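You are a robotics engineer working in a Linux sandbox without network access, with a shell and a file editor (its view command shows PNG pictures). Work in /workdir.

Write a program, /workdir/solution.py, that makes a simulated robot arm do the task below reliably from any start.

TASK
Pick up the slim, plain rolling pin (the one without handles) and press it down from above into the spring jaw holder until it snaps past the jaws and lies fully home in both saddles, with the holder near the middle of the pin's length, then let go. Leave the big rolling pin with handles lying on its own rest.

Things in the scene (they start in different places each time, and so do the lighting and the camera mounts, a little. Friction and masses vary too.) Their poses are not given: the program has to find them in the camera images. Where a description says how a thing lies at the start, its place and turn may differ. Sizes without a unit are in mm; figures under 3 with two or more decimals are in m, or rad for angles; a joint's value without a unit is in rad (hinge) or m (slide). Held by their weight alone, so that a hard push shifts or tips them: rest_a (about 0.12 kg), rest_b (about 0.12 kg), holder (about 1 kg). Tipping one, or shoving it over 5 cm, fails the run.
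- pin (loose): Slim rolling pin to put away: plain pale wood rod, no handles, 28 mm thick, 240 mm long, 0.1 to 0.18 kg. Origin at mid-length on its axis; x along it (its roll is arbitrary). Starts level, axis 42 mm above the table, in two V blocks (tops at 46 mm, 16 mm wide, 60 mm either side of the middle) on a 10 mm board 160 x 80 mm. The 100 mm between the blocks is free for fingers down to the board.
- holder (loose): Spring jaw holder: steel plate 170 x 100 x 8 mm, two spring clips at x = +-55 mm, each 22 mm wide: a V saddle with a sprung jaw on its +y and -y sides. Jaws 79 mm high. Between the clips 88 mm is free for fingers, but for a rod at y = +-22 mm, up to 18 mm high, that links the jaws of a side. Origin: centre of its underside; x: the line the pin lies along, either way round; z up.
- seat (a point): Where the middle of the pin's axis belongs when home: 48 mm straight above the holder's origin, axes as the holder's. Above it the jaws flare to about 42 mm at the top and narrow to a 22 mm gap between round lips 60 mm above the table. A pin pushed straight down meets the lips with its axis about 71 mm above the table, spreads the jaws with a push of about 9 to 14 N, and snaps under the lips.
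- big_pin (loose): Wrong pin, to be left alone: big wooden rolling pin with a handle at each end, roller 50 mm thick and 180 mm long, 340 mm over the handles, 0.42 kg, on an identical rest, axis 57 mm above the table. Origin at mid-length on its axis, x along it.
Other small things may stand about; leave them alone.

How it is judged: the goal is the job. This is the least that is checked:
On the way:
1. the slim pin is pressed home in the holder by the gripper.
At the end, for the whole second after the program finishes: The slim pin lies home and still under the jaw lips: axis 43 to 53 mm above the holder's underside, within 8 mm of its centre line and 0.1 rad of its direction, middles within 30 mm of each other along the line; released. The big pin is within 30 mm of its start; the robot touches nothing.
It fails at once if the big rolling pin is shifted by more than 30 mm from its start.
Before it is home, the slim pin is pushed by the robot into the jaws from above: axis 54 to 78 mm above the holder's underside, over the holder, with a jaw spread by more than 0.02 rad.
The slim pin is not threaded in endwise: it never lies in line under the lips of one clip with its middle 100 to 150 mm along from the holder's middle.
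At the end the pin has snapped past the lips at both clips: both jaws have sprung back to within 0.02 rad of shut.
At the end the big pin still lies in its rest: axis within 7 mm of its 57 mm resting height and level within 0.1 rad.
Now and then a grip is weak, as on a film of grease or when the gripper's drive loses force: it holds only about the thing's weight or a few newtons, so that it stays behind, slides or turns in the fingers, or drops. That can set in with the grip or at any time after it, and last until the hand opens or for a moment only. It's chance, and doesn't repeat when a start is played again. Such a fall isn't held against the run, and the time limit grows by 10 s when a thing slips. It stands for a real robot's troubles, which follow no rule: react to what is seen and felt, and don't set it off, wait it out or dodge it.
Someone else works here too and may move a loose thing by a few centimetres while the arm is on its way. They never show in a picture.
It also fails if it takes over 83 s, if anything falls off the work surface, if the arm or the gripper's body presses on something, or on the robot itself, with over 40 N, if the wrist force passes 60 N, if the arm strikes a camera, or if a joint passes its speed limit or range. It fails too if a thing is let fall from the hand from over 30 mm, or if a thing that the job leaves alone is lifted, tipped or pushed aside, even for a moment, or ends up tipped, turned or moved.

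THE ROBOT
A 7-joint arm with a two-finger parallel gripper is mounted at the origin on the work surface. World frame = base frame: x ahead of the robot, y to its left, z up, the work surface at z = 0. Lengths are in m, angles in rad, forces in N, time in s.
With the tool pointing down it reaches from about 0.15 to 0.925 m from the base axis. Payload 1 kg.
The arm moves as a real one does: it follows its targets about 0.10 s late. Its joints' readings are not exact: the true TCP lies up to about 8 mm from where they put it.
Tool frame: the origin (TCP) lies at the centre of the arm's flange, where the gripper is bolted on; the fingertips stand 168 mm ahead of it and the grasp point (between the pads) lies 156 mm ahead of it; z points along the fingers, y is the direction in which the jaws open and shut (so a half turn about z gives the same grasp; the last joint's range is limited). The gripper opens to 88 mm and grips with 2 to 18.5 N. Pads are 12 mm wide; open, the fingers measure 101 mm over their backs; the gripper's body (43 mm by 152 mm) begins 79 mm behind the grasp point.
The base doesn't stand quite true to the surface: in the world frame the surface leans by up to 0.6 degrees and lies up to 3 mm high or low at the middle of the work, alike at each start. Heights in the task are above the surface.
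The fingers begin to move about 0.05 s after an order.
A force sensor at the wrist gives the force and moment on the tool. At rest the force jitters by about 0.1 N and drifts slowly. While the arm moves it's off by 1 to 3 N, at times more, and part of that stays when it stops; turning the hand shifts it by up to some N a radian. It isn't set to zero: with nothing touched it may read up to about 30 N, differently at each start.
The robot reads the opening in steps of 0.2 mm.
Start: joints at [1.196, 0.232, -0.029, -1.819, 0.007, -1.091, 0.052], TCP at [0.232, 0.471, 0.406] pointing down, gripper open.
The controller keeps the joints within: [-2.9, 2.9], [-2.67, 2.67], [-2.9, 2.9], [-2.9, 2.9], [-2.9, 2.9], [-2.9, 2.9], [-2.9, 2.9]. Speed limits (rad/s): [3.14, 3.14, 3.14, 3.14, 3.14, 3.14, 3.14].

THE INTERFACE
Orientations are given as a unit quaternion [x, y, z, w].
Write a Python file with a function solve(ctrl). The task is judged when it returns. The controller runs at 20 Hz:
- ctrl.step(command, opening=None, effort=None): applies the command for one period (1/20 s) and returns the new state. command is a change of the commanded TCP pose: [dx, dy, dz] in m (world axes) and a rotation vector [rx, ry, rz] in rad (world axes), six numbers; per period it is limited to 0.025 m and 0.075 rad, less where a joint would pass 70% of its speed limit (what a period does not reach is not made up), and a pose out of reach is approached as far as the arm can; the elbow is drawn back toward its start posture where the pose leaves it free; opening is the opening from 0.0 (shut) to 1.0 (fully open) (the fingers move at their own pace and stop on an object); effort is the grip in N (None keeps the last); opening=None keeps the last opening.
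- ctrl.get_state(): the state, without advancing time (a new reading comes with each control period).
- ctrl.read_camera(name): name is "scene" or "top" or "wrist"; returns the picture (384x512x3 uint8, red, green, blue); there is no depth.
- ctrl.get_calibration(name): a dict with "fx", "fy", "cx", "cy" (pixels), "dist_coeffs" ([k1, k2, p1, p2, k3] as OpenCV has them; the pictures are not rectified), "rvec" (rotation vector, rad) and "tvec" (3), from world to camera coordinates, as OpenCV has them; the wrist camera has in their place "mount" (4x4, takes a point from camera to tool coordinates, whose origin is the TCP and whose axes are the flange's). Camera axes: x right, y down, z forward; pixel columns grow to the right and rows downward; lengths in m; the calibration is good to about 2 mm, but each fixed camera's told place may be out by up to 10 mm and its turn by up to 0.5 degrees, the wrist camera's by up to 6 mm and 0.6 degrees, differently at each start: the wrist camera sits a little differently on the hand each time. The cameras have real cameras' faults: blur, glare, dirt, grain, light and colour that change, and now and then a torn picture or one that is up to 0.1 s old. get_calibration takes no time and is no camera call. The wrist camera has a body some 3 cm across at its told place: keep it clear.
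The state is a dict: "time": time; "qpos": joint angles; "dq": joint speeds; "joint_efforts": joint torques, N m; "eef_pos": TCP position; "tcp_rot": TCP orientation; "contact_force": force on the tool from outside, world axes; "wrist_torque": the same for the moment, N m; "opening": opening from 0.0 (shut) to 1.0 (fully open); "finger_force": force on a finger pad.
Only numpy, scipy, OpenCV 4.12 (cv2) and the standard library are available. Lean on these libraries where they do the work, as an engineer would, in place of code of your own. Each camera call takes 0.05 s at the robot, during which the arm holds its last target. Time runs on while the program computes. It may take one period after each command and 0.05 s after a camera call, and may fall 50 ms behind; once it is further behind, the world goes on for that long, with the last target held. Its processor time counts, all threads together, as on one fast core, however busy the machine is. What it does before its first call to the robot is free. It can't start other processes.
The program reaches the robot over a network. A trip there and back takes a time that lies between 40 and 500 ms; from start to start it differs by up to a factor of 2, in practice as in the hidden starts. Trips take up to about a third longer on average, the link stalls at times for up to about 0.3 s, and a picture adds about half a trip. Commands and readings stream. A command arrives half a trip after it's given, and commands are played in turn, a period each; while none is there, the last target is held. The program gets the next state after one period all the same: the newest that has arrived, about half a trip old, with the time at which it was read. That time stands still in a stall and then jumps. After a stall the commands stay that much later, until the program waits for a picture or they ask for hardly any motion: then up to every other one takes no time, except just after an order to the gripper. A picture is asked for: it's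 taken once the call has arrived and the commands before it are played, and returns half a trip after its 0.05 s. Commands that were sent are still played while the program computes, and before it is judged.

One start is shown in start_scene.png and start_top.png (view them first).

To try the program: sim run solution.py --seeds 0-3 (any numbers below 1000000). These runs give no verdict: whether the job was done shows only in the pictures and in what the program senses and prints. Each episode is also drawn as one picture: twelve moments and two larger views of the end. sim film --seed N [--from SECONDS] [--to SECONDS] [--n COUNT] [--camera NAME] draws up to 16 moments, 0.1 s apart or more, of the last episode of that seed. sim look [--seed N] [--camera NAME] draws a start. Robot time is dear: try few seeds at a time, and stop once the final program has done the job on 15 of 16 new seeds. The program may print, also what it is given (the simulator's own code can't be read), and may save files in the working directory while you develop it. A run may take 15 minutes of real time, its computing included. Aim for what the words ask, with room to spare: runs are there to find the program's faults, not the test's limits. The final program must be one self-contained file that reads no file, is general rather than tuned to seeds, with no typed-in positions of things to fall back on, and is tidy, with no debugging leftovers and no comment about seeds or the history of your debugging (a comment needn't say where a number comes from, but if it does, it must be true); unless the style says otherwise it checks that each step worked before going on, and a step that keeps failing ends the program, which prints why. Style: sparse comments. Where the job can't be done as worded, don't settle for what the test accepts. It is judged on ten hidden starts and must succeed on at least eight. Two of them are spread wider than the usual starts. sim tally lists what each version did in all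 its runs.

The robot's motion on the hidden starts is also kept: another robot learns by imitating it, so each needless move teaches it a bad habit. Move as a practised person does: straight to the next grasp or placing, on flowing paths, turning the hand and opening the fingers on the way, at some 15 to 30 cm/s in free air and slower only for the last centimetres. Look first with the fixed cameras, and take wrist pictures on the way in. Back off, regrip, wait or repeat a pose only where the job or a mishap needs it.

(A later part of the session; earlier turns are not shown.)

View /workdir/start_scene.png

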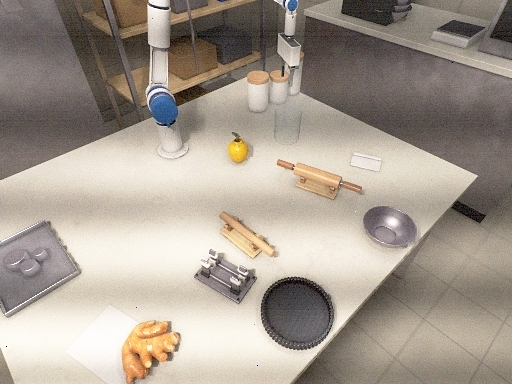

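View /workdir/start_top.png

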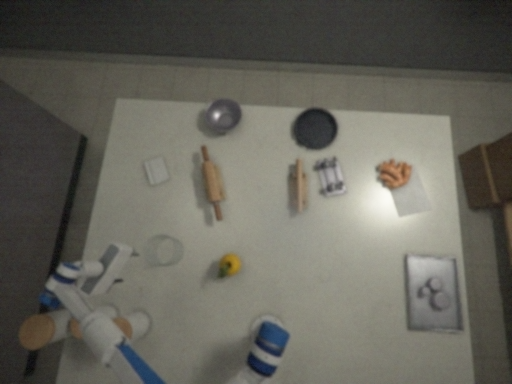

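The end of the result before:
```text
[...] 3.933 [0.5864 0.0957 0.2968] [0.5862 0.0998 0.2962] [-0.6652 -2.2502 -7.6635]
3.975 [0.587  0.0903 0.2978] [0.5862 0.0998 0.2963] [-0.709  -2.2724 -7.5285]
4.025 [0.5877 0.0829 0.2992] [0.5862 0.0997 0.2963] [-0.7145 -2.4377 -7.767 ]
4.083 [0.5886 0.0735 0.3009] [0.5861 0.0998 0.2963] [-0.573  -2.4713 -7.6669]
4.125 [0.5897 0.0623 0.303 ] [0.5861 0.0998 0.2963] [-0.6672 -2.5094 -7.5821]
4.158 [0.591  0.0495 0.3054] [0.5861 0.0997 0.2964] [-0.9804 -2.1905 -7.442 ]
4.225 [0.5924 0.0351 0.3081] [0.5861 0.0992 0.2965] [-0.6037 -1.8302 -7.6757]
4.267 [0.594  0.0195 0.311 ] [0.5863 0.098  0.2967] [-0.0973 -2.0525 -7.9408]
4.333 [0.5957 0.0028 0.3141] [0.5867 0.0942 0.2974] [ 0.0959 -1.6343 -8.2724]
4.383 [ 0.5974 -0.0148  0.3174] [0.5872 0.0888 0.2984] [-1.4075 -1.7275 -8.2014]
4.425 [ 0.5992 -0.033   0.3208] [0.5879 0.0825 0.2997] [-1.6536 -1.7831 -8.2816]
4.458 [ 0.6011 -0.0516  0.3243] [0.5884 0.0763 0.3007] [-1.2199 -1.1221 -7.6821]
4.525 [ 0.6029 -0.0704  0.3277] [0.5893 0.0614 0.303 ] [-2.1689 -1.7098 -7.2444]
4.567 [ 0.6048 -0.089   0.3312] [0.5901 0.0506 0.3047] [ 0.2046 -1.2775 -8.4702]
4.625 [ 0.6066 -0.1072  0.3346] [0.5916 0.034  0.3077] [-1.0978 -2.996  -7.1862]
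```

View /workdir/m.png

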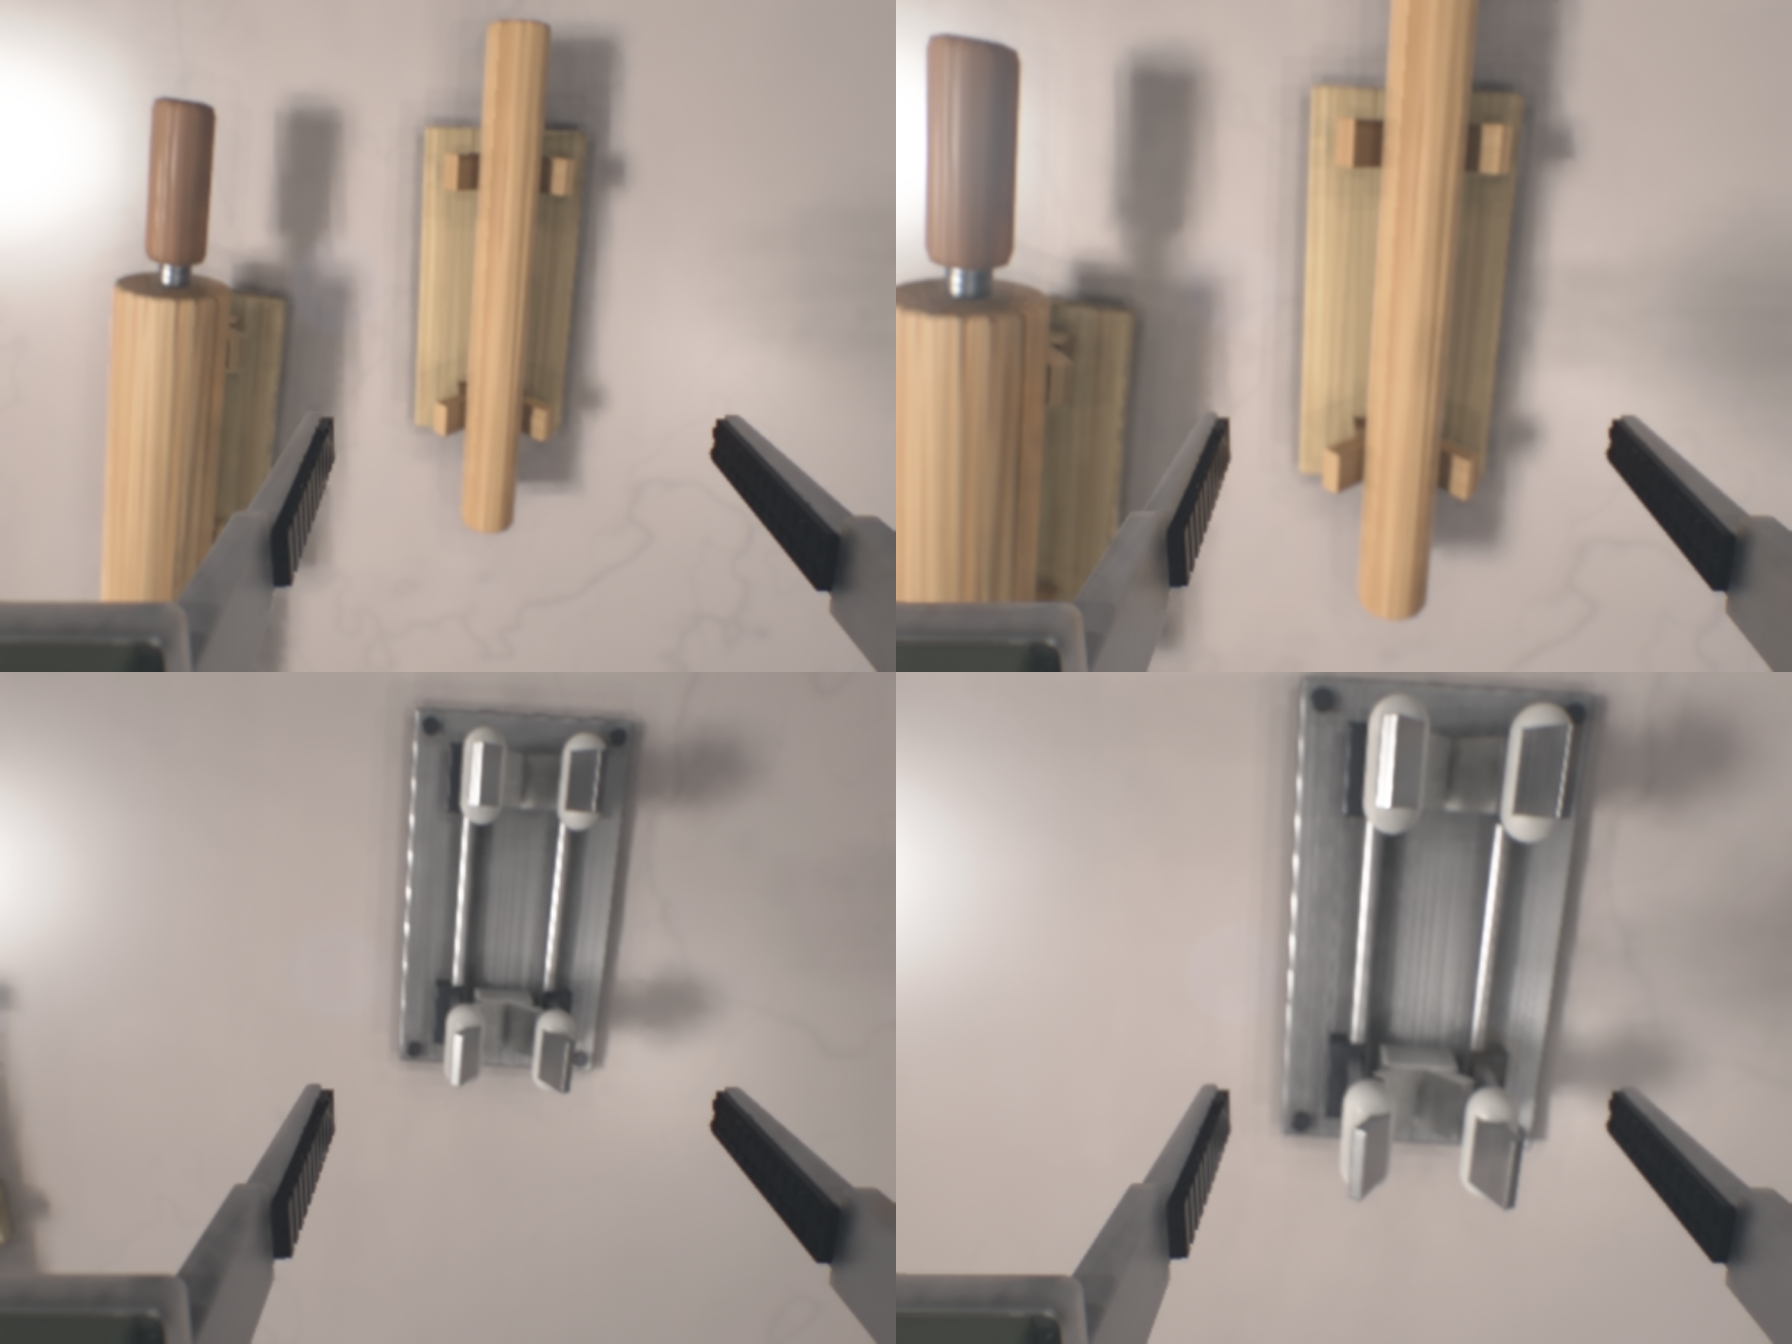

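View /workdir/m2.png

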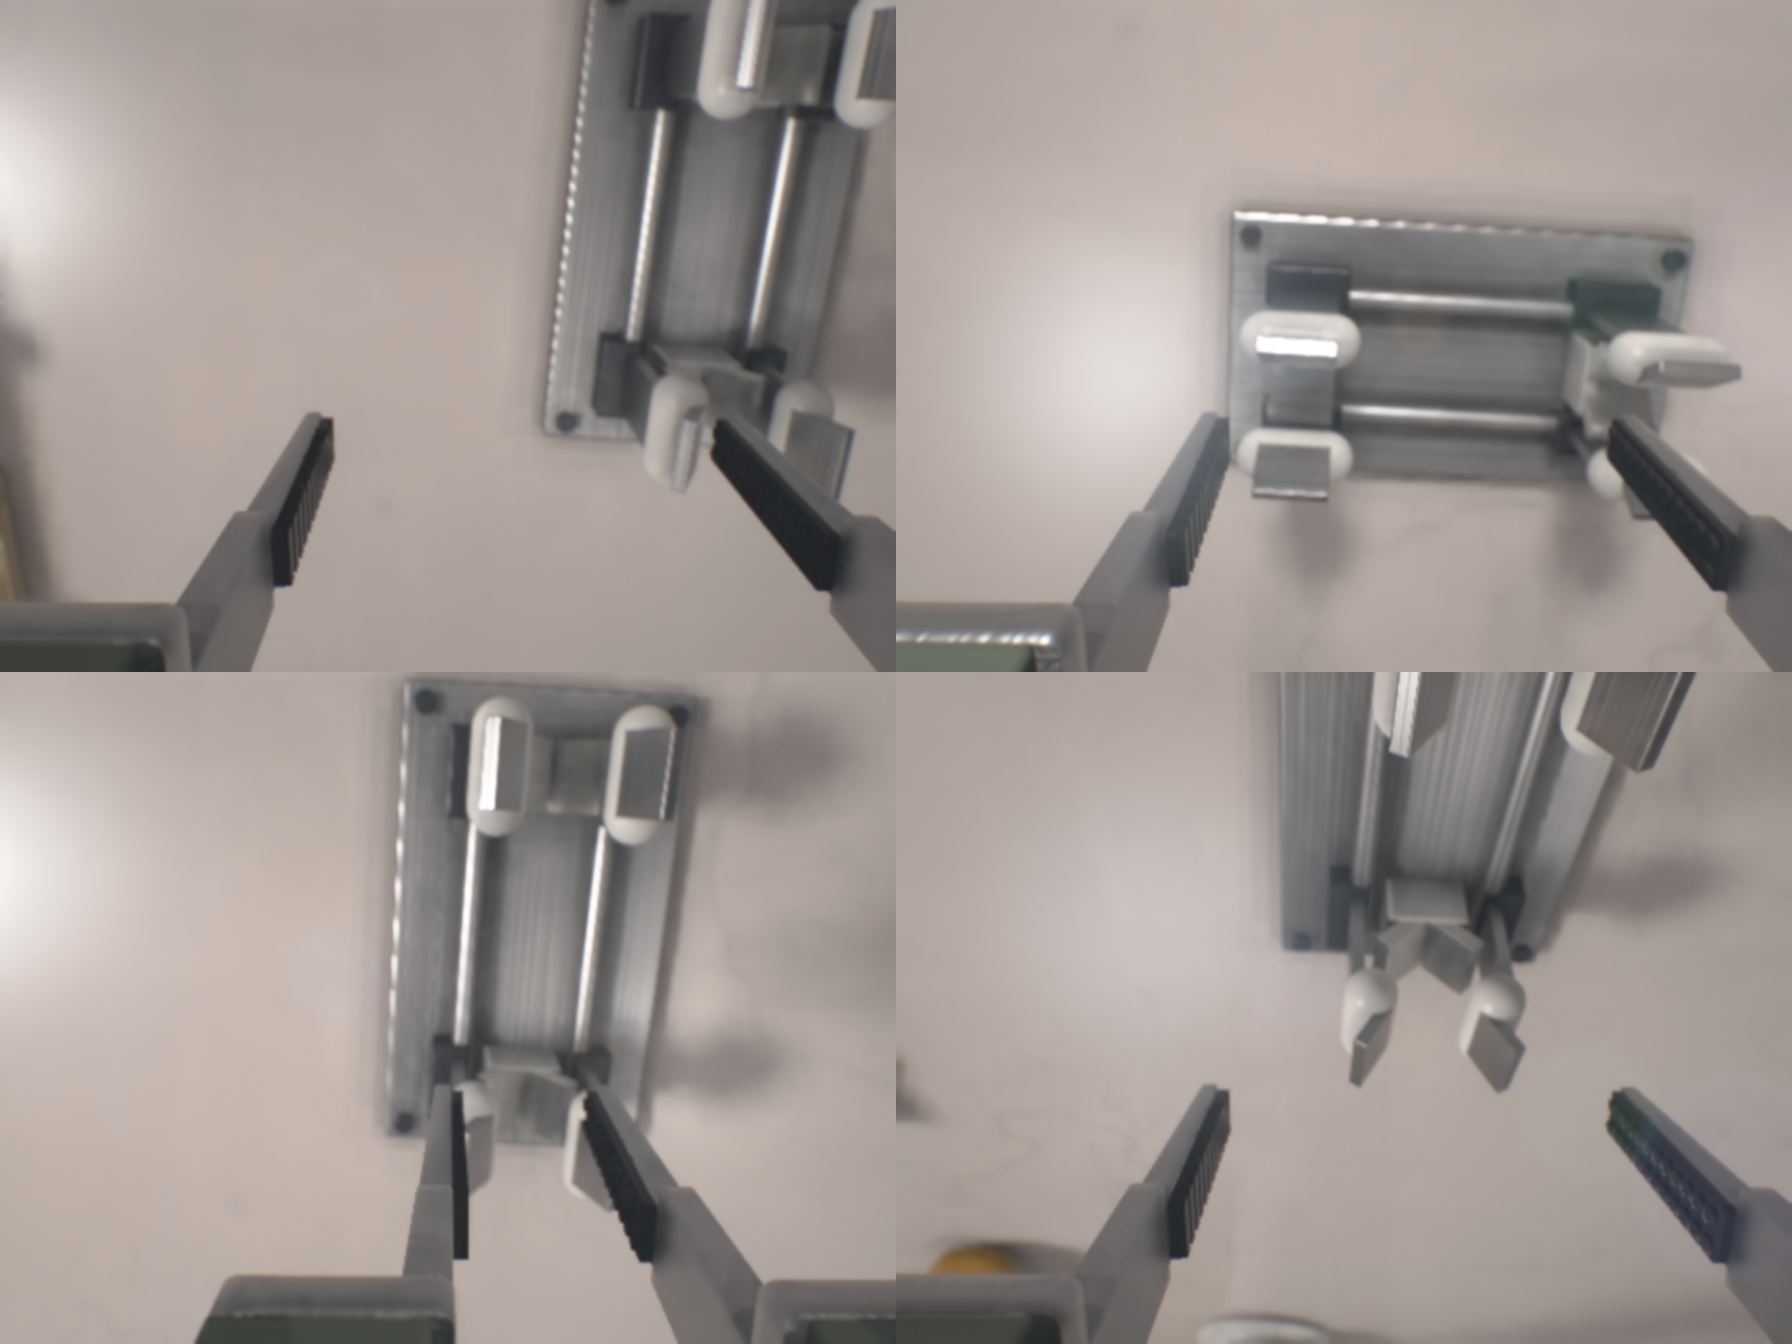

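```bash
cd /workdir; cat > dev/geo.py <<'E'
import pickle,numpy as np,cv2
from scipy.spatial.transform import Rotation as Rot
from scipy.optimize import least_squares
np.set_printoptions(precision=1,suppress=True,linewidth=200)
d=pickle.load(open('data/hover.pkl','rb'));c=d['cal']
K=np.array([[c['fx'],0,c['cx']],[0,c['fy'],c['cy']],[0,0,1]])
def cam(i):
    s=d['pics'][i][1];T=np.eye(4);T[:3,:3]=Rot.from_quat(s['tcp_rot']).as_matrix();T[:3,3]=s['eef_pos'];return T@c['mount']
def pr(T,P):
    q=(P-T[:3,3])@T[:3,:3];q=q@K.T;return q[...,:2]/q[...,2:]
cor=np.array([[85,50,8],[85,-50,8],[-85,-50,8],[-85,50,8]])/1000
uv=np.array([[1300-896,675-672],[1602-896,694-672],[1535-896,1143-672],[1284-896,1134-672]])/1.75
T=cam(3)
f=lambda p:(pr(T,Rot.from_euler('z',p[3]).apply(cor)+p[:3])-uv).ravel()
r=least_squares(f,[.6,-.2,0,-.2]);p=r.x;print(p*1000,r.fun)
out=[]
for i,z in ((3,8),(3,60),(3,79),(5,8),(5,15),(5,60)):
    xs=np.arange(100,-100,-.3333)/1000;ys=np.arange(70,-70,-.3333)/1000
    X,Y=np.meshgrid(xs,ys,indexing='ij');P=np.stack([X,Y,X*0+z/1000],-1).reshape(-1,3)
    m=pr(cam(i),Rot.from_euler('z',p[3]).apply(P)+p[:3]).reshape(*X.shape,2).astype('f')
    o=cv2.remap(d['pics'][i][0],m,None,cv2.INTER_CUBIC)[...,::-1].copy()
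    o[::30,::3]=(0,0,255);o[::3,::30]=(0,0,255);out.append(o)
cv2.imwrite('m.png',np.vstack([np.hstack(out[:3]),np.hstack(out[3:])]))
# fingers
out=[]
for s in (0,6,9):
  im=pickle.load(open(f'data/s{s}.pkl','rb'))['img']['wrist'][0][...,::-1]
  o=cv2.resize(im[200:384,80:512],None,fx=3,fy=3,interpolation=cv2.INTER_CUBIC)
  for sy in (-1,1):
    for P in ([6,44,168],[-6,44,168],[6,44,128],[-6,44,128],[6,50.5,168],[6,50.5,128]):
      u=(pr(c['mount'],np.array(P)*[1,sy,1]/1000)-[80,200]+.5)*3
      cv2.circle(o,tuple(int(a) for a in u),3,(0,0,255),-1)
  out.append(o)
cv2.imwrite('m2.png',np.vstack(out))
E
python3 dev/geo.py
```

View /workdir/m.png

View /workdir/m2.png

```text
[ 634.5 -242.8    1.3 -254.7] [ 1.9 -0.4 -2.2 -1.1 -0.2  1.9  0.6 -0.1]
```

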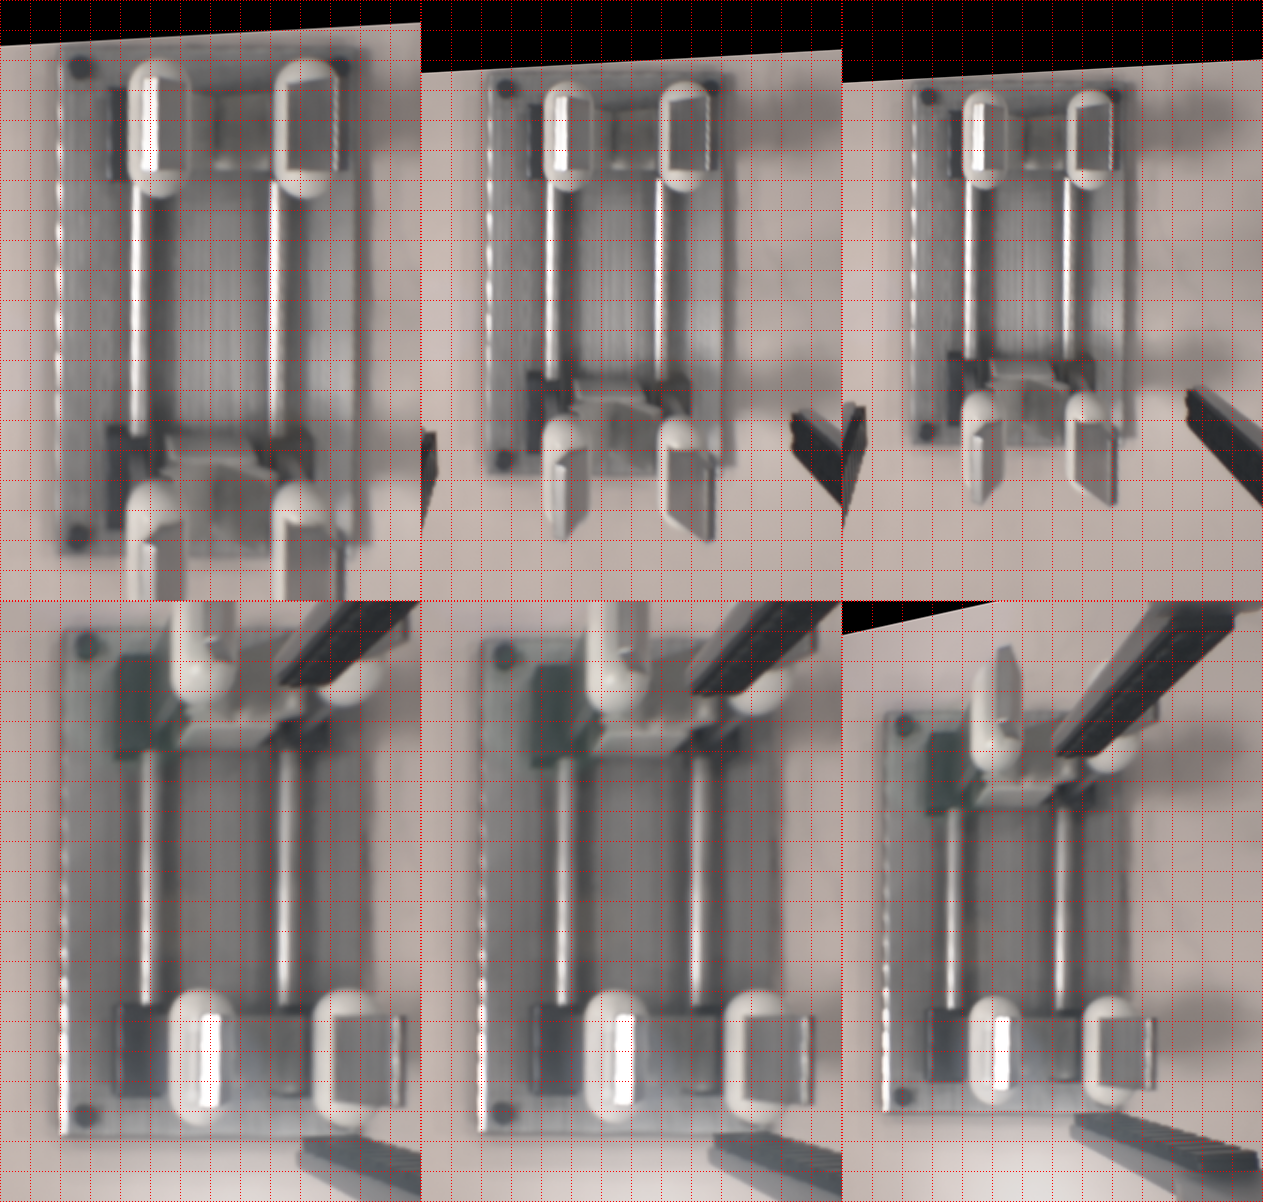

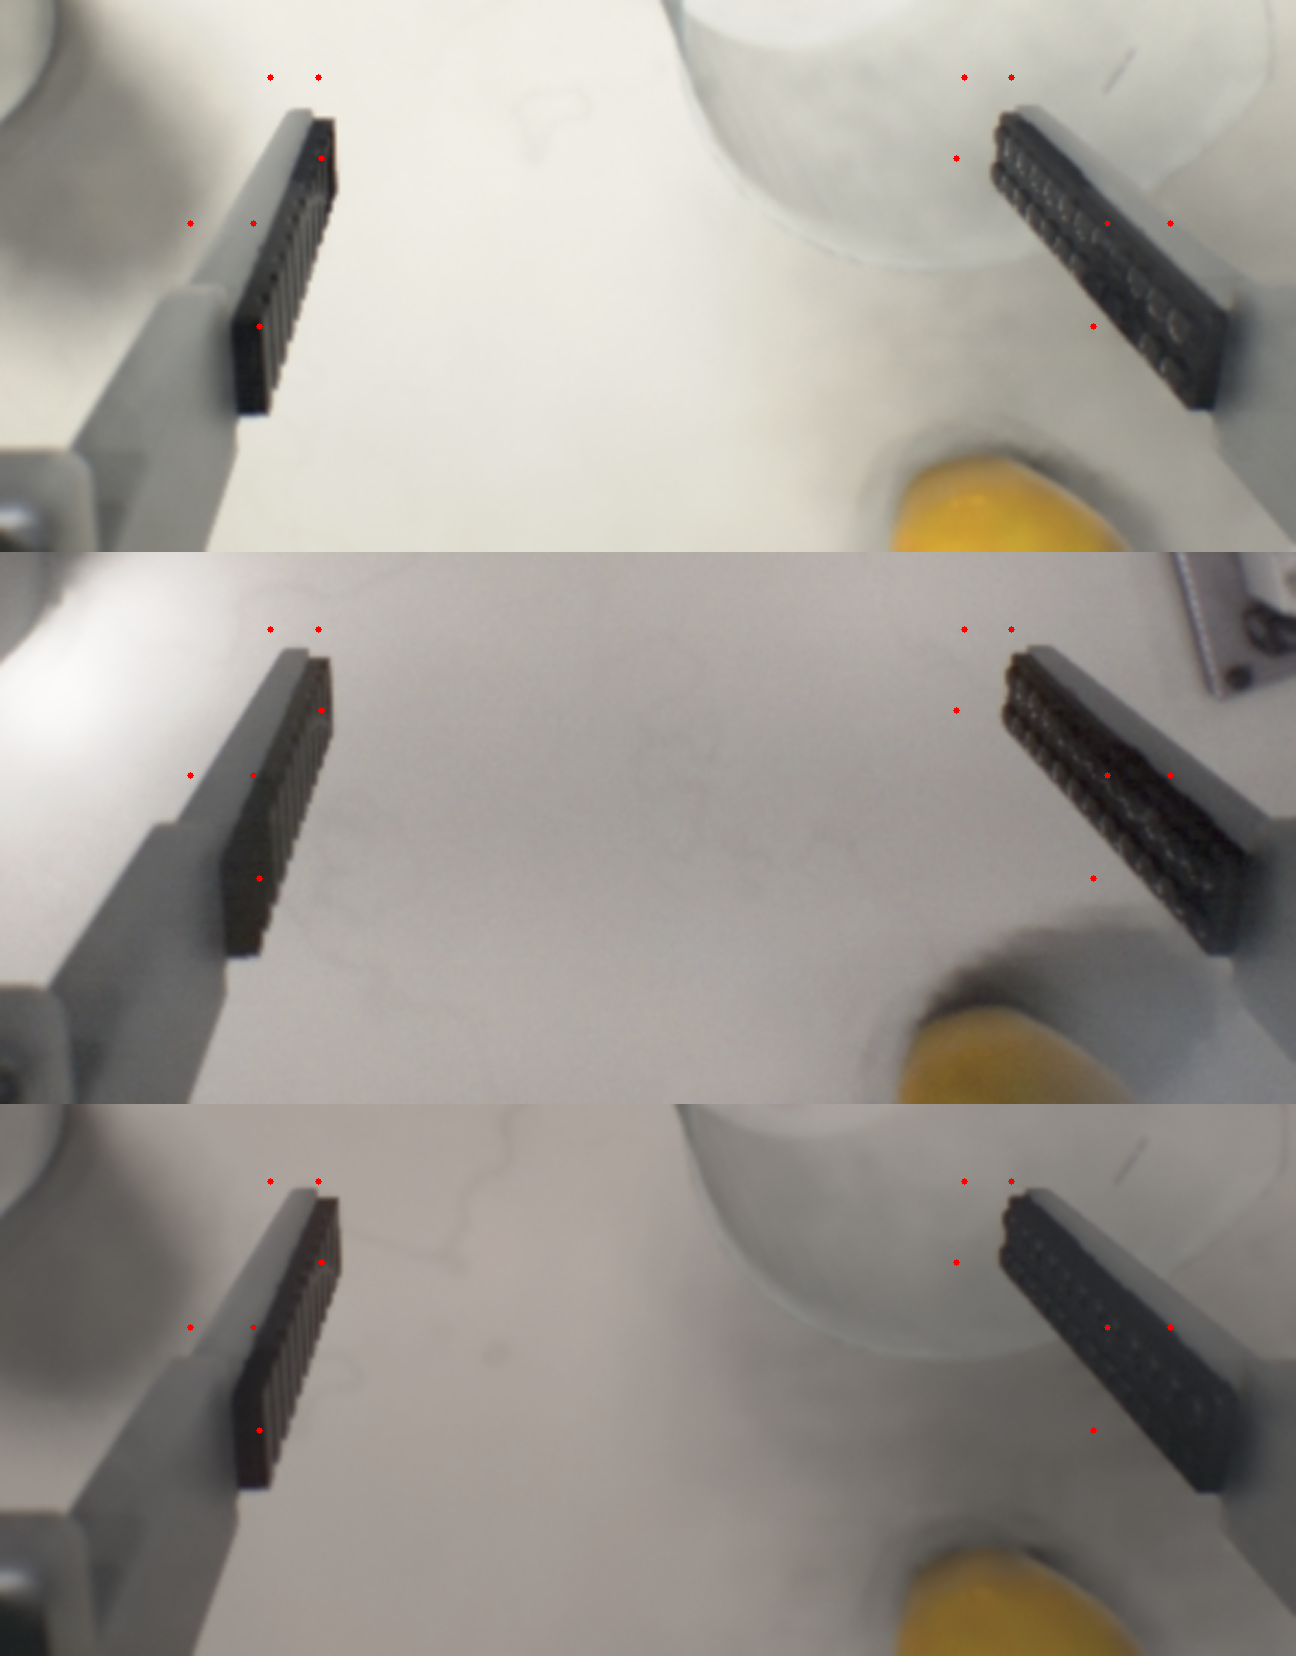

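```bash
cd /workdir; cat > dev/vision.py <<'E'
"""Pick up the slim rolling pin and snap it into the spring jaw holder."""
import cv2
import numpy as np
from scipy.spatial.transform import Rotation

cv2.setNumThreads(1)

MM = 0.001
X, Y, Z = np.eye(3)

PIN_RADIUS, PIN_HALF = 14 * MM, 120 * MM
REST_Z, LIP_Z, SEAT_Z = 42 * MM, 71 * MM, 48 * MM
GRASP_DEPTH, STROKE = 156 * MM, 88 * MM


# ---------------------------------------------------------------- poses

def pose(position=(0, 0, 0), rotvec=(0, 0, 0)):
    T = np.eye(4)
    T[:3, :3] = Rotation.from_rotvec(np.array(rotvec, float)).as_matrix()
    T[:3, 3] = position
    return T


def apply(T, points):
    return points @ T[:3, :3].T + T[:3, 3]


def inverse(T):
    return np.linalg.inv(T)


def rotvec_of(T):
    return Rotation.from_matrix(T[:3, :3]).as_rotvec()


def yaw_of(T):
    return np.arctan2(T[1, 0], T[0, 0])


def unit(v):
    return v / np.linalg.norm(v, axis=-1, keepdims=True)


def signs():
    return [(a, b) for a in (-1, 1) for b in (-1, 1)]


# ---------------------------------------------------------------- outlines
# An outline has one row per sample: point, outward normal of its plane of sight, kind of edge.

ANY, WOOD, DARK = range(3)


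def samples(points, normals, kind):
    return np.c_[points, normals, np.full(len(points), kind)]


def sharp_edge(eye, points, tangents, inside, kind):
    normals = unit(np.cross(tangents, points - eye))
    outward = np.sign(np.sum(normals * (points - inside), axis=1, keepdims=True))
    return samples(points, normals * outward, kind)


def line(eye, a, b, inside, count, kind=ANY):
    points = np.linspace(a, b, 2 * count + 1)[1::2]
    return sharp_edge(eye, points, np.subtract(b, a), inside, kind)


def rod_sides(eye, xs, y, z, radius, kind=ANY):
    toward = (eye - [0, y, z]) * [0, 1, 1]
    ratio = radius / np.linalg.norm(toward)
    axis = np.array([[x, y, z] for x in xs])
    rows = []
    for side in (-1, 1):
        normal = ratio * unit(toward) + side * np.sqrt(1 - ratio ** 2) * np.cross(X, unit(toward))
        rows.append(samples(axis + radius * normal, np.tile(normal, (len(xs), 1)), kind))
    return np.vstack(rows)


def ball_cap(eye, centre, radius, direction):
    toward = unit(eye - centre)
    ratio = radius / np.linalg.norm(eye - centre)
    across = unit(np.cross(toward, direction))
    angle = np.linspace(-1.1, 1.1, 5)[:, None]
    normals = np.cos(angle) * np.cross(across, toward) + np.sin(angle) * across
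    normals = ratio * toward + np.sqrt(1 - ratio ** 2) * normals
    return samples(centre + radius * normals, normals, ANY)


def unhidden(eye, outline, boxes):
    """Drop the samples whose line of sight passes through one of the boxes."""
    points = outline[:, None, None, :3]
    t = (np.array(boxes) - points) / (eye - points + 1e-12)
    enter, leave = t.min(axis=2).max(axis=2), t.max(axis=2).min(axis=2)
    return outline[~((enter < leave) & (leave > 0)).any(axis=1)]


def pin_outline(eye):
    xs = np.linspace(-116, 116, 30)
    rows = [rod_sides(eye, xs[abs(xs) < 85], 0, 0, 14), rod_sides(eye, xs[abs(xs) > 85], 0, 0, 14, WOOD)]
    rows.append(rod_sides(eye, xs[abs(xs) > 85] + 3, 0, 0, 14, WOOD))
    toward = unit(eye * [0, 1, 1])
    angle = np.linspace(-1.0, 1.0, 11)[:, None]
    for end in (-1, 1):
        radial = np.cos(angle) * toward + np.sin(angle) * np.cross(X, toward)
        if eye[0] * end > 120:
            radial = -radial
        rows.append(sharp_edge(eye, 120 * end * X + 14 * radial, np.cross(X, radial), 0, WOOD))
    return np.vstack(rows)


def held_pin_outline(eye):
    return rod_sides(eye, np.linspace(-40, 100, 36), 0, 0, 14, WOOD)


def holder_outline(eye):
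    low, lips, tops, stems, lip_boxes, flares = [], [], [], [], [], []
    angle = np.linspace(0, 2 * np.pi, 8, endpoint=False)[:, None]
    ring = np.cos(angle) * X + np.sin(angle) * Y
    for s in (-1, 1):
        low.append(line(eye, [-82, 50 * s, 7], [82, 50 * s, 7], 0, 20))
        low.append(line(eye, [85 * s, -47, 7], [85 * s, 47, 7], 0, 14))
        low.append(rod_sides(eye, np.linspace(-36, 36, 8), 22 * s, 15, 3))
    for sx, sy in signs():
        mirror = np.array([sx, sy, 1])
        screw = mirror * [78, 43, 9]
        low.append(sharp_edge(eye, screw + 4 * ring, np.cross(Z, ring), screw, DARK))
        lips.append(rod_sides(eye, sx * np.linspace(46, 64, 4), 19 * sy, 60, 8))
        lips += [ball_cap(eye, mirror * [55 + 11 * e, 19, 60], 8, sx * e * X) for e in (-1, 1)]
        stems += [mirror * [[43, 0, 9], [67, 26, 46]], mirror * [[43, 17, 46], [67, 26, 56]]]
        lip_boxes.append(mirror * [[36, 11, 54], [74, 27, 66]])
        flares.append(mirror * [[43, 16, 69], [67, 25, 80]])
    return np.vstack([unhidden(eye, np.vstack(low), stems + lip_boxes + flares),
                      unhidden(eye, np.vstack(lips), flares)])


PAD = dict(half=6, tip=167.5, root=121, inner=44, thick=3.5, back=50.5)


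def pad_outline(eye):
    """The fully open fingers, in the tool frame."""
    h, tip, root, inner, thick, back = PAD.values()
    rows = []
    for s in (-1, 1):
        mirror = np.array([1, s, 1])
        inside = mirror * [0, inner + 2, 145]
        for a, b, count in (([-h, inner, root], [-h, inner, tip], 16),
                            ([-h, inner, tip], [h, inner, tip], 6),
                            ([h, inner, tip], [h, inner + thick, tip], 3),
                            ([h, inner + thick, root], [h, inner + thick, tip], 10),
                            ([h, inner + thick, root], [-h, inner + thick, root], 6),
                            ([-h, inner, root], [-h, inner + thick, root], 3)):
            rows.append(line(eye, mirror * a, mirror * b, inside, count, DARK))
    return np.vstack(rows)


# ---------------------------------------------------------------- pictures

class View:
    """An undistorted picture and the pose of the camera that took it."""

    def __init__(self, image, calibration, camera):
        c = calibration
        self.K = np.array([[c["fx"], 0, c["cx"]], [0, c["fy"], c["cy"]], [0, 0, 1]])
        if np.any(c["dist_coeffs"]):
            image = cv2.undistort(image, self.K, np.asarray(c["dist_coeffs"]))
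        self.rgb = image.astype(np.float32)
        self.camera = camera
        self.valid = np.zeros(image.shape[:2], np.uint8)
        self.valid[3:-3, 3:-3] = 1

    def pixels(self, points):
        """Project points given in the camera frame."""
        return points[..., :2] / np.maximum(points[..., 2:], 1e-3) * self.K.diagonal()[:2] + self.K[:2, 2]

    def plan(self, xs, ys, z):
        """The picture as a map of the plane at height z, x along the rows."""
        grid = np.stack(np.broadcast_arrays(xs[:, None], ys, z), axis=-1)
        uv = self.pixels(apply(inverse(self.camera), grid)).astype(np.float32)
        return cv2.remap(cv2.GaussianBlur(self.rgb, (0, 0), 0.6), uv, None, cv2.INTER_LINEAR,
                         borderMode=cv2.BORDER_REPLICATE)


def gradient(channel):
    return (cv2.Sobel(channel, cv2.CV_32F, 1, 0) + 1j * cv2.Sobel(channel, cv2.CV_32F, 0, 1)) / 8


def blur(field, sigma):
    return cv2.GaussianBlur(field.real, (0, 0), sigma) + 1j * cv2.GaussianBlur(field.imag, (0, 0), sigma)


class CloseView(View):
    """A wrist picture, to which outlines (in mm) are fitted."""

    def __init__(self, image, calibration, camera):
        super().__init__(image, calibration, camera)
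        r, g, b = cv2.split(cv2.GaussianBlur(self.rgb, (0, 0), 0.9))
        grey = (r + g + b) / 3
        level = cv2.blur(grey, (21, 21)) + 10
        self.light = gradient(grey) / level
        self.wood = gradient(r - b) / level
        self.red = gradient(r - g) / level

    def hide(self, frame, boxes, margin=4):
        for box in boxes:
            corners = np.stack(np.meshgrid(*np.transpose(box)), axis=-1).reshape(-1, 3) * MM
            uv = self.pixels(apply(inverse(self.camera) @ frame, corners))
            hull = cv2.convexHull(uv.clip(-5000, 5000).astype(np.int32))
            cv2.fillConvexPoly(self.valid, hull, 0)
            cv2.polylines(self.valid, [hull], True, 0, 2 * margin)

    def lookup(self, field, uv):
        return cv2.remap(field, uv.astype(np.float32), None, cv2.INTER_LINEAR)

    def seen_from(self, model, T):
        """Outline of a thing at pose T: points and normals in the camera frame, kinds."""
        to_camera = inverse(self.camera) @ T
        outline = model(inverse(to_camera)[:3, 3] / MM)
        return apply(to_camera, outline[:, :3] * MM), outline[:, 3:6] @ to_camera[:3, :3].T, outline[:, 6].astype(int)

    def search(self, model, guesses, span, step):
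        """Slide each guess over a level grid; the pose whose outline lies best on the edges."""
        energy = abs(self.light) ** 2 + abs(self.wood) ** 2
        fields = [(self.light ** 2 + self.wood ** 2) / (energy + 0.012 ** 2),
                  -self.wood / np.sqrt(abs(self.wood) ** 2 + 0.012 ** 2),
                  self.light / np.sqrt(abs(self.light) ** 2 + 0.03 ** 2)]
        fields = np.stack([blur(f, 1.5) * self.valid for f in fields]).astype(np.complex64)
        height, width = self.valid.shape
        offsets = np.arange(-span, span + step / 2, step)
        shifts = np.stack(np.meshgrid(offsets, offsets, 0), axis=-1).reshape(-1, 3)
        in_camera = (shifts @ self.camera[:3, :3]).astype(np.float32)
        fx, fy, cx, cy = np.float32([*self.K.diagonal()[:2], *self.K[:2, 2]])
        found = []
        for guess in guesses:
            points, normals, kinds = self.seen_from(model, guess)
            x, y, z = points.T.astype(np.float32)[:, None] + in_camera.T[:, :, None]
            u = (x / z * fx + (cx + 0.5)).astype(np.int32).clip(0, width - 1)
            v = (y / z * fy + (cy + 0.5)).astype(np.int32).clip(0, height - 1)
            wanted = np.exp(-1j * np.arctan2(normals[:, 1], normals[:, 0]) * np.where(kinds == ANY, 2, 1))
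            scores = (fields.take((kinds * height + v) * width + u) @ wanted.astype(np.complex64)).real
            found.append((scores.max() / len(points), pose(shifts[scores.argmax()]) @ guess))
        return [T for _, T in sorted(found, key=lambda f: -f[0])]

    def match(self, model, T, reach):
        """For each visible sample: distance in pixels to the nearby edge, its weight, its Jacobian."""
        points, normals, kinds = self.seen_from(model, T)
        uv, across = self.pixels(points), unit(normals[:, :2])
        steps = np.arange(-reach, reach + 0.25, 0.5)
        path = uv[:, None] + steps[:, None] * across[:, None]
        turn = (across[:, 0] - 1j * across[:, 1])[:, None]
        light, wood, red = ((self.lookup(g.view(np.float32).reshape(*g.shape, 2), path) @ [1, 1j]) * turn
                            for g in (self.light, self.wood, self.red))
        along, normal = (np.sqrt(part(light) ** 2 + part(wood) ** 2 + 4 * part(red) ** 2) for part in (np.imag, np.real))
        strength = np.choose(kinds[:, None], [normal - 0.5 * along, -2 * wood.real, light.real])
        peak = (strength[:, 1:-1] >= strength[:, :-2]) & (strength[:, 1:-1] > strength[:, 2:])
        rating = peak * strength[:, 1:-1] * np.exp(-0.5 * (steps[1:-1] / (0.7 * reach)) ** 2)
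        best = rating.argmax(axis=1)
        a, b, c = np.take_along_axis(strength, best[:, None] + np.arange(3), axis=1).T
        distance = steps[best + 1] + 0.25 * (c - a) / np.maximum(2 * b - a - c, 1e-9)
        weight = (rating.max(axis=1) > 0) * b ** 2 / (b ** 2 + 0.012 ** 2)
        to_thing = inverse(T) @ self.camera
        normals_local = normals @ to_thing[:3, :3].T
        jacobian = np.c_[normals_local, np.cross(apply(to_thing, points), normals_local)]
        jacobian *= (self.K[0, 0] / points[:, 2] / np.linalg.norm(normals[:, :2], axis=1))[:, None]
        visible = self.lookup(self.valid, uv[:, None])[:, 0] > 0
        return distance[visible].clip(-reach, reach), weight[visible], jacobian[visible], kinds[visible]

    def fit(self, model, guess, spread, reaches=(6, 4, 3, 2.5)):
        """Refine a pose; spread is the doubt in the guess along and about the thing's own axes."""
        change = np.zeros(6)
        prior = np.diag(1 / np.square(spread))
        for reach in reaches:
            distance, weight, J, kinds = self.match(model, guess @ pose(change[:3], change[3:]), reach)
            step = np.zeros(6)
            for scale in np.geomspace(reach, reach / 3, 5):
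                w = weight / (1 + ((distance - J @ step) / scale) ** 2) ** 2
                step = np.linalg.solve(J.T @ (w[:, None] * J) / 4 + prior, J.T @ (w * distance) / 4 - prior @ change)
            change += step
        support = weight * (abs(distance - J @ step) < 1.5)
        return guess @ pose(change[:3], change[3:]), support.sum() / max(len(support), 40)


# ---------------------------------------------------------------- first look

CELL = 5 * MM
MAP_X, MAP_Y = np.arange(0.05, 0.98, CELL), np.arange(-0.70, 0.70, CELL)
MAP_YAWS = np.radians(np.arange(-90, 90, 6))


def patch(yaw, half_x, half_y, size=38):
    """Soft mask of a turned rectangle on the map; sizes in mm."""
    x, y = np.mgrid[-size:size + 1, -size:size + 1].astype(np.float32) * np.float32(CELL / MM)
    c, s = np.float32([np.cos(yaw), np.sin(yaw)])
    inside = np.minimum(half_x - abs(c * x + s * y), half_y - abs(c * y - s * x))
    return (inside * np.float32(MM / CELL) + 0.5).clip(0, 1)


def mean_under(values, *masks):
    """Weighted sum of the means under (weight, mask) pairs, at every place on the map."""
    return cv2.filter2D(values, -1, sum(weight * mask / mask.sum() for weight, mask in masks))


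def above_surroundings(values):
    small = cv2.resize(values, None, fx=0.25, fy=0.25, interpolation=cv2.INTER_AREA)
    low, span = small.min(), np.ptp(small) + 1e-6
    median = cv2.medianBlur(np.uint8((small - low) / span * 255), 15) * np.float32(span / 255) + low
    return values - cv2.resize(median.astype(np.float32), values.shape[::-1])


def wood_map(view, z):
    r, g, b = cv2.split(np.log(view.plan(MAP_X, MAP_Y, z) + 8))
    return ((above_surroundings(r - b) - 0.06) / 0.2).clip(0, 1)


def best_on_map(score, z, allowed=True):
    """Poses that best fit score(yaw), one per peak, best first."""
    scores = np.stack([score(yaw) for yaw in MAP_YAWS])
    radius = np.hypot(MAP_X[:, None], MAP_Y)
    top = np.where((radius > 0.2) & (radius < 0.9) & allowed, scores.max(axis=0), -1).astype(np.float32)
    peaks = np.argwhere((top == cv2.dilate(top, np.ones((25, 25), np.uint8))) & (top > -1))
    peaks = sorted(peaks, key=lambda p: -top[tuple(p)])[:3]
    return [(top[i, j], pose([MAP_X[i], MAP_Y[j], z], Z * MAP_YAWS[scores[:, i, j].argmax()])) for i, j in peaks]


def find_pin(views, z):
    wood = np.mean([wood_map(view, z) for view in views], axis=0)

    def score(yaw):
        bar = patch(yaw, 118, 11)
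        middle = patch(yaw, 85, 200)
        beyond = patch(yaw, 165, 18) - patch(yaw, 132, 18)
        beside = (patch(yaw, 130, 42) - patch(yaw, 130, 24)) * (1 - middle)
        return mean_under(wood, (0.5, bar * middle), (0.5, bar * (1 - middle)), (-1, beyond), (-0.7, beside))

    return best_on_map(score, z)


def find_holder(views):
    wood = np.mean([wood_map(view, 20 * MM) for view in views], axis=0)
    edges = 0
    for view in views:
        g = gradient(np.log(view.plan(MAP_X, MAP_Y, 8 * MM).mean(axis=2) + 8))
        edges = edges + blur(g ** 2 / (abs(g) ** 2 + 0.025 ** 2), 0.7) / len(views)
    busy = abs(edges)

    def score(yaw):
        lengthwise = (edges * np.complex64(np.exp(2j * yaw))).real
        sides = patch(yaw, 80, 54) - patch(yaw, 80, 46)
        ends = patch(yaw, 89, 45) - patch(yaw, 81, 45)
        around = patch(yaw, 115, 80) - patch(yaw, 100, 65)
        return (mean_under(lengthwise, (0.6, sides), (-0.5, ends), (0.4, patch(yaw, 35, 30)))
                + mean_under(busy, (0.5, patch(yaw, 75, 40)), (-0.5, around))
                - mean_under(wood, (1.5, patch(yaw, 85, 50))))

    return best_on_map(score, 0)
E
cat > dev/t_coarse.py <<'E'
import sys,pickle,time,glob;sys.path.insert(0,'dev')
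from vision import *
def fixed(d,n):
    c=d['cal'][n];return View(d['img'][n][0],c,inverse(pose(c['tvec'],c['rvec'])))
out=[]
for s in range(14):
    d=pickle.load(open(f'data/s{s}.pkl','rb'));t=time.process_time()
    V=[fixed(d,n) for n in('scene','top')]
    p=find_pin(V,.042);t1=time.process_time();h=find_holder(V);t2=time.process_time()
    f=lambda r:' '.join('%.2f'%a for a,_ in r)+' (%.3f %.3f %.2f)'%(*r[0][1][:2,3],yaw_of(r[0][1]))
    print(s,f(p),'|',f(h),'%.2f %.2f'%(t1-t,t2-t1), '| single', *['%.2f/%.2f'%(r[0][0],r[1][0]) for v in V for r in (find_pin([v],.042),find_holder([v]))])
    im=V[0].rgb[...,::-1].astype(np.uint8).copy()
    for T,P in((p[0][1],[[-.12,0,0],[.12,0,0]]),(h[0][1],[[a*.085,b*.05,.008] for a,b in((1,1),(1,-1),(-1,-1),(-1,1))])):
        cv2.polylines(im,[V[0].pixels(apply(inverse(V[0].camera)@T,np.array(P))).round().astype(np.int32)],True,(0,0,255))
    out.append(im[110:340,100:440])
out+=[out[0]*0]*2
cv2.imwrite('m.png',np.vstack([np.hstack(out[i*4:i*4+4]) for i in range(4)]))
E
python3 dev/t_coarse.py
```

View /workdir/m.png

```text
0 0.79 0.65 0.53 (0.540 0.035 0.00) | 0.66 0.64 0.61 (0.585 0.220 -0.31) 0.18 0.20 | single 0.82/0.71 0.72/0.67 0.83/0.71 0.66/0.64
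1 0.82 0.61 0.59 (0.560 0.120 -0.10) | 0.75 0.67 0.61 (0.585 -0.075 0.31) 0.07 0.19 | single 0.95/0.63 0.76/0.75 0.93/0.77 1.14/0.72
2 0.90 0.71 0.53 (0.595 0.100 -0.21) | 0.89 0.54 0.53 (0.625 -0.225 -0.21) 0.07 0.19 | single 0.90/0.78 0.95/0.55 0.92/0.76 1.03/0.66
3 0.87 0.64 0.58 (0.635 0.155 -0.10) | 0.53 0.51 0.49 (0.855 0.035 -0.52) 0.08 0.19 | single 0.91/0.75 0.65/0.59 0.86/0.76 0.85/0.63
4 0.88 0.70 0.56 (0.560 -0.070 -0.21) | 0.95 0.55 0.48 (0.565 -0.320 -0.21) 0.07 0.19 | single 0.87/0.79 0.77/0.74 0.90/0.73 1.23/0.59
5 0.87 0.70 0.56 (0.550 -0.320 -0.21) | 0.75 0.60 0.52 (0.500 0.320 -0.21) 0.07 0.19 | single 0.90/0.77 0.73/0.69 0.88/0.75 0.86/0.58
6 0.94 0.66 0.60 (0.535 -0.300 0.10) | 0.99 0.60 0.56 (0.470 0.310 -0.10) 0.07 0.19 | single 0.95/0.75 0.94/0.73 0.93/0.73 1.13/0.67
7 0.89 0.64 0.52 (0.445 -0.040 0.31) | 1.00 0.55 0.52 (0.585 0.325 -0.21) 0.07 0.19 | single 0.92/0.70 1.05/0.69 0.95/0.73 1.10/0.58
8 0.71 0.70 0.67 (0.405 0.340 0.42) | 0.85 0.50 0.45 (0.540 -0.175 0.21) 0.07 0.19 | single 0.88/0.76 0.98/0.68 0.94/0.73 1.08/0.65
9 0.92 0.65 0.59 (0.525 -0.005 0.31) | 0.78 0.59 0.55 (0.575 0.145 0.10) 0.07 0.20 | single 0.99/0.75 0.73/0.69 0.91/0.75 1.03/0.59
10 0.91 0.64 0.64 (0.595 0.075 0.52) | 0.84 0.58 0.50 (0.530 0.285 -0.21) 0.07 0.19 | single 0.97/0.73 0.81/0.64 0.93/0.75 1.17/0.73
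11 0.79 0.66 0.49 (0.520 0.340 -0.21) | 0.78 0.57 0.52 (0.395 -0.320 -0.31) 0.07 0.18 | single 0.83/0.79 0.77/0.70 0.90/0.74 1.02/0.58
12 0.81 0.63 0.63 (0.455 0.015 -0.21) | 0.59 0.56 0.55 (0.080 -0.625 1.47) 0.07 0.18 | single 0.86/0.76 0.98/0.82 0.90/0.76 0.84/0.58
13 0.87 0.62 0.55 (0.470 -0.080 -0.10) | 0.64 0.52 0.51 (0.650 0.245 -0.10) 0.07 0.19 | single 0.88/0.78 0.80/0.69 0.91/0.76 0.77/0.61
```

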